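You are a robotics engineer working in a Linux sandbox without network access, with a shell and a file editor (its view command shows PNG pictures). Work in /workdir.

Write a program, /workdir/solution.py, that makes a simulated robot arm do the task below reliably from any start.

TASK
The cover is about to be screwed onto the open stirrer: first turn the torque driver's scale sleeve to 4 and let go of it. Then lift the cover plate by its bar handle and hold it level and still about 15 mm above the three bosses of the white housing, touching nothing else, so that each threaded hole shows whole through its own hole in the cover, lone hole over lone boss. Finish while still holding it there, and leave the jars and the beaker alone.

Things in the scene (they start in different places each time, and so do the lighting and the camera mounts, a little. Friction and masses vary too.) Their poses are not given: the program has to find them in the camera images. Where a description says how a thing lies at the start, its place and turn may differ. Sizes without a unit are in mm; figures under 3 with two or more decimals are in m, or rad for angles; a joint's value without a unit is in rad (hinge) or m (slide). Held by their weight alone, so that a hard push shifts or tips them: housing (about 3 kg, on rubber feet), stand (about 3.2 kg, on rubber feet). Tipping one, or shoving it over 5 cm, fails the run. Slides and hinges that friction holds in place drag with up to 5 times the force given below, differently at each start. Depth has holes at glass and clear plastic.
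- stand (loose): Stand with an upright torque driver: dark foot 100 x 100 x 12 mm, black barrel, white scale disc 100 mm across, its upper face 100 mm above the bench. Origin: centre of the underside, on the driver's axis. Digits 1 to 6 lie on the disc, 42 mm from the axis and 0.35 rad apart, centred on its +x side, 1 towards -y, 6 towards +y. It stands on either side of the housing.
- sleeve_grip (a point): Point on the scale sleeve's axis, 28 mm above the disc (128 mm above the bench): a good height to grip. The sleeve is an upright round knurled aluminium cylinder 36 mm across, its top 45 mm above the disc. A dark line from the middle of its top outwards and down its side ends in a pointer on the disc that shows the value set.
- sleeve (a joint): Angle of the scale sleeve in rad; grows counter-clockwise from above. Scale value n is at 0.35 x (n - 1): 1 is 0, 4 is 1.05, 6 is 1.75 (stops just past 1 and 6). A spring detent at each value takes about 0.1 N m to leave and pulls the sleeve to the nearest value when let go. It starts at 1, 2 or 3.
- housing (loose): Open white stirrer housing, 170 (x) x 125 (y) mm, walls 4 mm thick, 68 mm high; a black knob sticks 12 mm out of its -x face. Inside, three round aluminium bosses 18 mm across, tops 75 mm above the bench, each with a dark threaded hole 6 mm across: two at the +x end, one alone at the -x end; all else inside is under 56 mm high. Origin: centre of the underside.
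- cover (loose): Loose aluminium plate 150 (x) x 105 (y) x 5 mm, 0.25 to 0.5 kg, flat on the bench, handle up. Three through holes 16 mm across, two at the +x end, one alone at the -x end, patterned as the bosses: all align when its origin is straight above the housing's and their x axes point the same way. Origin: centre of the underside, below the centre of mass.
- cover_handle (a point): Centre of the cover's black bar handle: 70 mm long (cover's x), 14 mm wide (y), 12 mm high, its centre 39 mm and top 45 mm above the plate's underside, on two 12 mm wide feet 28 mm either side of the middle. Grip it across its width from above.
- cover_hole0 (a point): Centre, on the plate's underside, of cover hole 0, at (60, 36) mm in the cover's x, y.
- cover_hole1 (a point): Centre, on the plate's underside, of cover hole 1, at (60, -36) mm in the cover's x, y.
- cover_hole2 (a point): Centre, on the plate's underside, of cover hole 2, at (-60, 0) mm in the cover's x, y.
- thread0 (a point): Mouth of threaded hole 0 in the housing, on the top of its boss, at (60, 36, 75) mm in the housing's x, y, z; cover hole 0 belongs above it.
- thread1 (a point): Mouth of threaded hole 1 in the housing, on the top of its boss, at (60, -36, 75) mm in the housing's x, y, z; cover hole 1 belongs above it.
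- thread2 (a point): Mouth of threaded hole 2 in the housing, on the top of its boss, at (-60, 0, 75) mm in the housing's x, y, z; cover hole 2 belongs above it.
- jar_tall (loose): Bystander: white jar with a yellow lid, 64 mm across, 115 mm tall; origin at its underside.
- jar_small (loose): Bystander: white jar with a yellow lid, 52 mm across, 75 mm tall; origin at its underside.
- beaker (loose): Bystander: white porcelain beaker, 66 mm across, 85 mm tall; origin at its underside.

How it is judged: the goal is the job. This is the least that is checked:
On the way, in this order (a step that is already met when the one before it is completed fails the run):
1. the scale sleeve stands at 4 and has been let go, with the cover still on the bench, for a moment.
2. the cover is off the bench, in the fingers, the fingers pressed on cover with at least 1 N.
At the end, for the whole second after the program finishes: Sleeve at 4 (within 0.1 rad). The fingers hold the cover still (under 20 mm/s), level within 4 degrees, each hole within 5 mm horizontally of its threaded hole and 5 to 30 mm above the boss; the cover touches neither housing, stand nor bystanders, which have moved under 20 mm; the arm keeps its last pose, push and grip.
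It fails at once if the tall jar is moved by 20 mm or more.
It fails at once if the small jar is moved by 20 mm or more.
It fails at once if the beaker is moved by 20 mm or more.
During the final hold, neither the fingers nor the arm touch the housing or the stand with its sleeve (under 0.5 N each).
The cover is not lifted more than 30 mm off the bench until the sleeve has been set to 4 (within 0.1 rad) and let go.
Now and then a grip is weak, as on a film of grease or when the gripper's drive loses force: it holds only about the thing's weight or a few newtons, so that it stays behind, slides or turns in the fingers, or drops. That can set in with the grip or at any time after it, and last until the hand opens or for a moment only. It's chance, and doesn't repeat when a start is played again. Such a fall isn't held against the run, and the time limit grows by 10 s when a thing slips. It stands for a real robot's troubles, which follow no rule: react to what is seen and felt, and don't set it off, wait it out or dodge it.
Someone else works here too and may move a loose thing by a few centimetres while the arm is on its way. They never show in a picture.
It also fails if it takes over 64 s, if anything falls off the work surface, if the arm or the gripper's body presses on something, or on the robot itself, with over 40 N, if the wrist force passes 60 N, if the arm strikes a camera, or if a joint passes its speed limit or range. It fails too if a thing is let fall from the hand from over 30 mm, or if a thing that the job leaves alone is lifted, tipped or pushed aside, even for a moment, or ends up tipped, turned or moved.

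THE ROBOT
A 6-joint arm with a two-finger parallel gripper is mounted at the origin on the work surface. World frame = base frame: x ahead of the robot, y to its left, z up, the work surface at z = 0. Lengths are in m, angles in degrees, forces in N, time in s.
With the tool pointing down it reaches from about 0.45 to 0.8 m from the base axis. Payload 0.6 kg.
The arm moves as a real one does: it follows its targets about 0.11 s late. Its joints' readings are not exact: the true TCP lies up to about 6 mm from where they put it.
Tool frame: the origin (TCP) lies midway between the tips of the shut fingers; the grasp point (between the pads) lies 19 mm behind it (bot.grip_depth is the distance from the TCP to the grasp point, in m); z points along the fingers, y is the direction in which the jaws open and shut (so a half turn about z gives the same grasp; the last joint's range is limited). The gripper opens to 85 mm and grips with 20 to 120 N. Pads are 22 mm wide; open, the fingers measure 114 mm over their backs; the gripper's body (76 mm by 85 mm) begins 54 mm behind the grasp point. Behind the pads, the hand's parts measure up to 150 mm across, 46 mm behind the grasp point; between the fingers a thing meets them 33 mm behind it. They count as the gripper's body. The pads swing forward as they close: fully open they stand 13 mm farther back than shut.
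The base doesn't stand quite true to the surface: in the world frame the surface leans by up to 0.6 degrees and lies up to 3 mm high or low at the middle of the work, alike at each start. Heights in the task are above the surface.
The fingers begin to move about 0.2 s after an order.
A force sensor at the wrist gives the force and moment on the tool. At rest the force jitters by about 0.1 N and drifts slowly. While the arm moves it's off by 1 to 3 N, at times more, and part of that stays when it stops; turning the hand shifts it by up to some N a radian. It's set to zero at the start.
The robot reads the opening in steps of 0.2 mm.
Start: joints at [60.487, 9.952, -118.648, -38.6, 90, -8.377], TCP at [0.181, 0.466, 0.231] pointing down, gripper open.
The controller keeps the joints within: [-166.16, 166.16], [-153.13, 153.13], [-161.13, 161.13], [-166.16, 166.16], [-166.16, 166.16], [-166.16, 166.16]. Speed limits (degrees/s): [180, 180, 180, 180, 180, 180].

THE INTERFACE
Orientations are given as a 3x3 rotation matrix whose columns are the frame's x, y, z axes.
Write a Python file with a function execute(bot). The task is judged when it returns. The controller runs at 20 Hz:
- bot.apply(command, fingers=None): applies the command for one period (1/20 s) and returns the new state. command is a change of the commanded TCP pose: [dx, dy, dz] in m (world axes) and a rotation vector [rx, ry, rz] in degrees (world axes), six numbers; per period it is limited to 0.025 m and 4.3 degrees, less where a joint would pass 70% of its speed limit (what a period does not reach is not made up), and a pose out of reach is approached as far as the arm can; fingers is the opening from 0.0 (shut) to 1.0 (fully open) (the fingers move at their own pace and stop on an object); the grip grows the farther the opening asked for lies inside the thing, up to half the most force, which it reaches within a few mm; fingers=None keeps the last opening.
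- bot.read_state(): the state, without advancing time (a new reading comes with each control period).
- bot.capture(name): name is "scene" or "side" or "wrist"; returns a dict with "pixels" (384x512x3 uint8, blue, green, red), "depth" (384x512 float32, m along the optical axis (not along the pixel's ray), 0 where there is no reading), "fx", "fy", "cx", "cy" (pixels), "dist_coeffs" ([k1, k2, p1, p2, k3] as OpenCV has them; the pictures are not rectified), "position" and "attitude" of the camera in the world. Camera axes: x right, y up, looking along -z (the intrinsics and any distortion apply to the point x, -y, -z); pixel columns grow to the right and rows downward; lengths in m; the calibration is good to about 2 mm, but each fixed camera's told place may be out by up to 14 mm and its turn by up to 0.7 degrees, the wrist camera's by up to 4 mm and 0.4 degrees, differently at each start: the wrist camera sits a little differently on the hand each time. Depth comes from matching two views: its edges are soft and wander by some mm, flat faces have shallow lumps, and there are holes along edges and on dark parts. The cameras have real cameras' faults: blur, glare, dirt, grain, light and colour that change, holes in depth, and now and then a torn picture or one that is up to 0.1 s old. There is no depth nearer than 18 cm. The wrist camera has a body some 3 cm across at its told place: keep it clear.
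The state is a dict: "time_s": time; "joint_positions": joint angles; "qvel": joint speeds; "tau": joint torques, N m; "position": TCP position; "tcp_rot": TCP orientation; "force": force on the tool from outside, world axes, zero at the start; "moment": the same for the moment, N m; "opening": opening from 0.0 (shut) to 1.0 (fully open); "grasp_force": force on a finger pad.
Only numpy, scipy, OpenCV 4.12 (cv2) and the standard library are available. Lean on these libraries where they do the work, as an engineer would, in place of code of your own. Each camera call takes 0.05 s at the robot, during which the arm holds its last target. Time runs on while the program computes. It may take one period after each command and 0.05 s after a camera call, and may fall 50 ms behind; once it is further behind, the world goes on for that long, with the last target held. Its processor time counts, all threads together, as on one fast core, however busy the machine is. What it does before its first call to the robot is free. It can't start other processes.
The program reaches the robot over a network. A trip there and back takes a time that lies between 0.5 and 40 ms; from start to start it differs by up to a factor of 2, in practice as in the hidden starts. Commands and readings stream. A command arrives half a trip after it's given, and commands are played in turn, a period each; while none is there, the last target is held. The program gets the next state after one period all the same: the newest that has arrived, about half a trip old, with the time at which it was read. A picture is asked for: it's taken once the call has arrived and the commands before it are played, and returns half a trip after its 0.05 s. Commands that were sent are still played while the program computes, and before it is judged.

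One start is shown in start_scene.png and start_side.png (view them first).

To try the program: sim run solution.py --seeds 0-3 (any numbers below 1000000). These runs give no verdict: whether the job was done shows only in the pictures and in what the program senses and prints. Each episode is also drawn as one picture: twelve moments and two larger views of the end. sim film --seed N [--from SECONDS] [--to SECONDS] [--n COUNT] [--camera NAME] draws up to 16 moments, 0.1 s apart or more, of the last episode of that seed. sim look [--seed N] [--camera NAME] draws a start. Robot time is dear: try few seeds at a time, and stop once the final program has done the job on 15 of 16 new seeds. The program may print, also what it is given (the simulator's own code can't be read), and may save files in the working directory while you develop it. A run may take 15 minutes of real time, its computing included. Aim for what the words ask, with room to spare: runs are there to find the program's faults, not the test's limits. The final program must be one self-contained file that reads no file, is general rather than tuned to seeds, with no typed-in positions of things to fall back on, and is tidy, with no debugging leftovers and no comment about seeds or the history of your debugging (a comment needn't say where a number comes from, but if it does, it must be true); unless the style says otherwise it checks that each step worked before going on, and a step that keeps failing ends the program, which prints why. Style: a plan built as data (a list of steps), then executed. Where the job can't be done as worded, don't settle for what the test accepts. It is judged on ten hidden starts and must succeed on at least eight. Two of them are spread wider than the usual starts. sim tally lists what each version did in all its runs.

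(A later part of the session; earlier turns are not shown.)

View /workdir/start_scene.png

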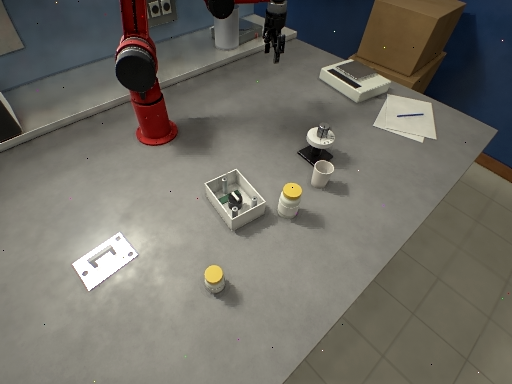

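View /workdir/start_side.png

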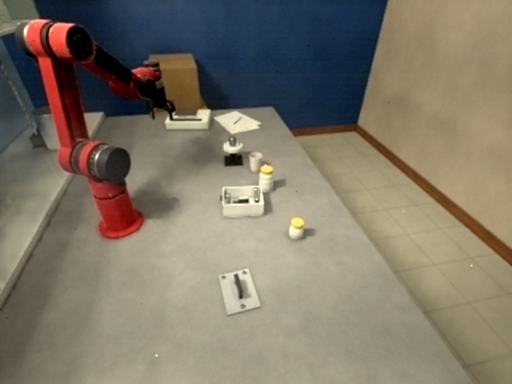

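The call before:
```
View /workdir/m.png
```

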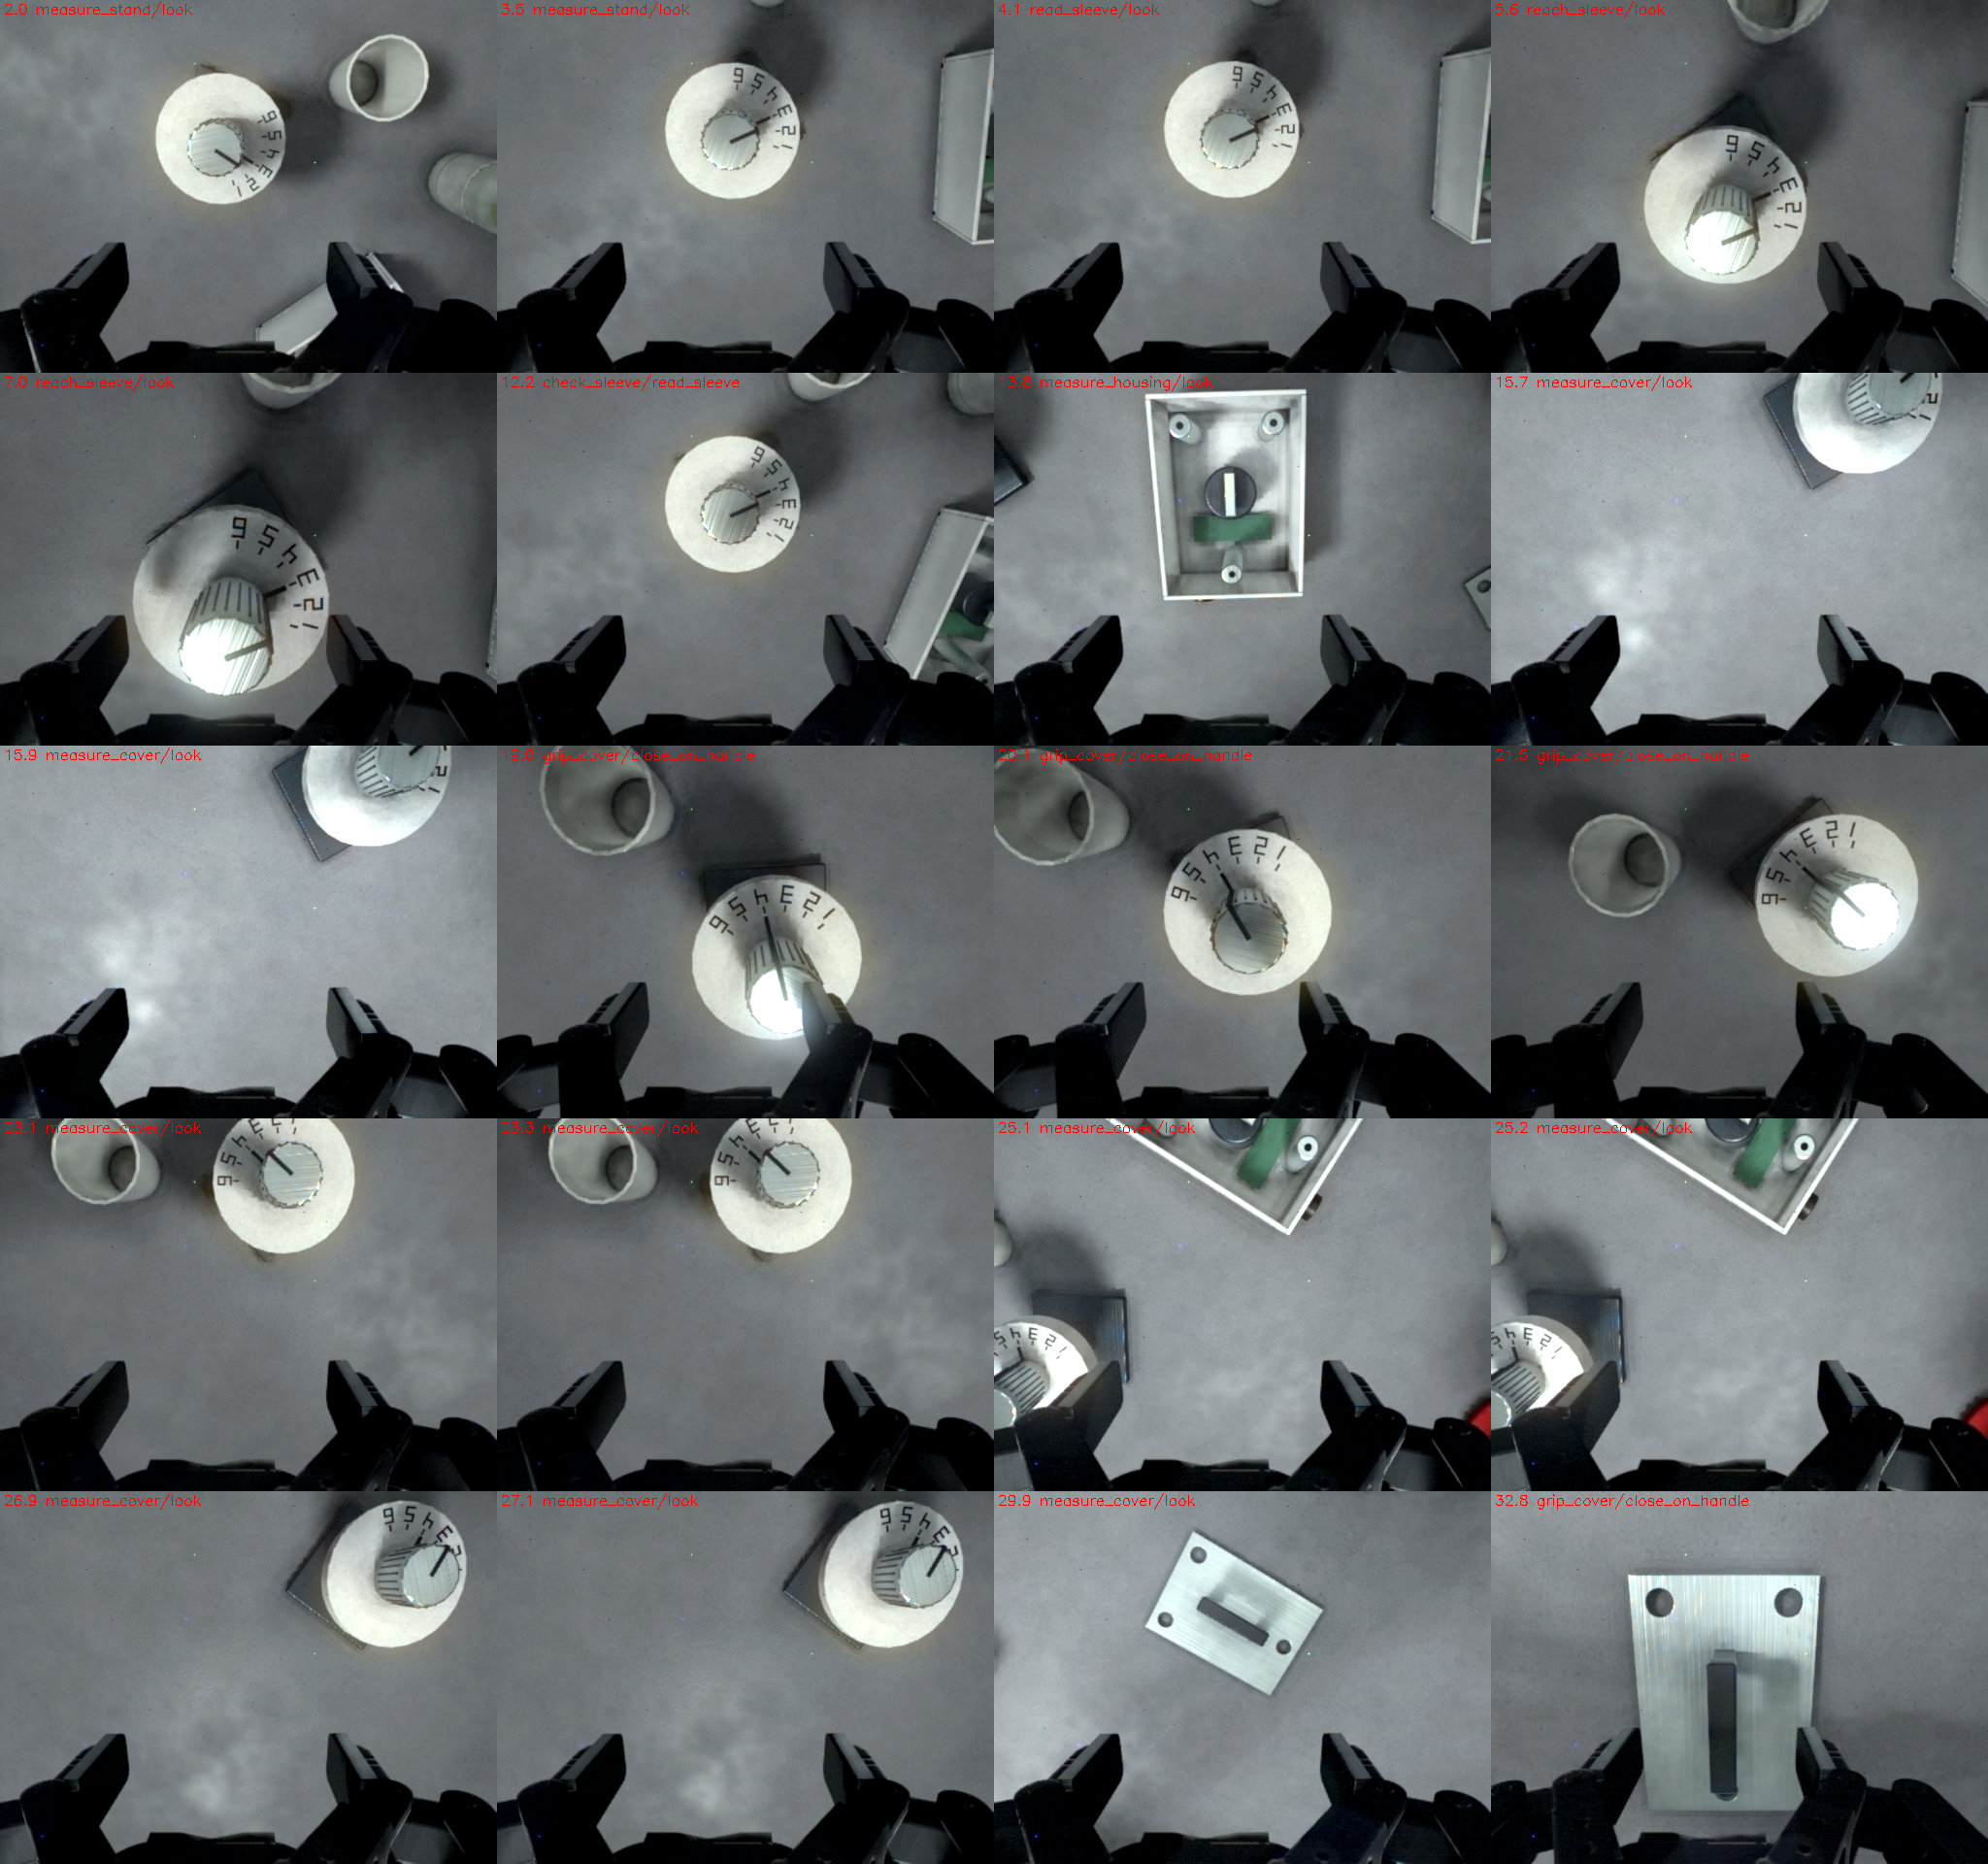

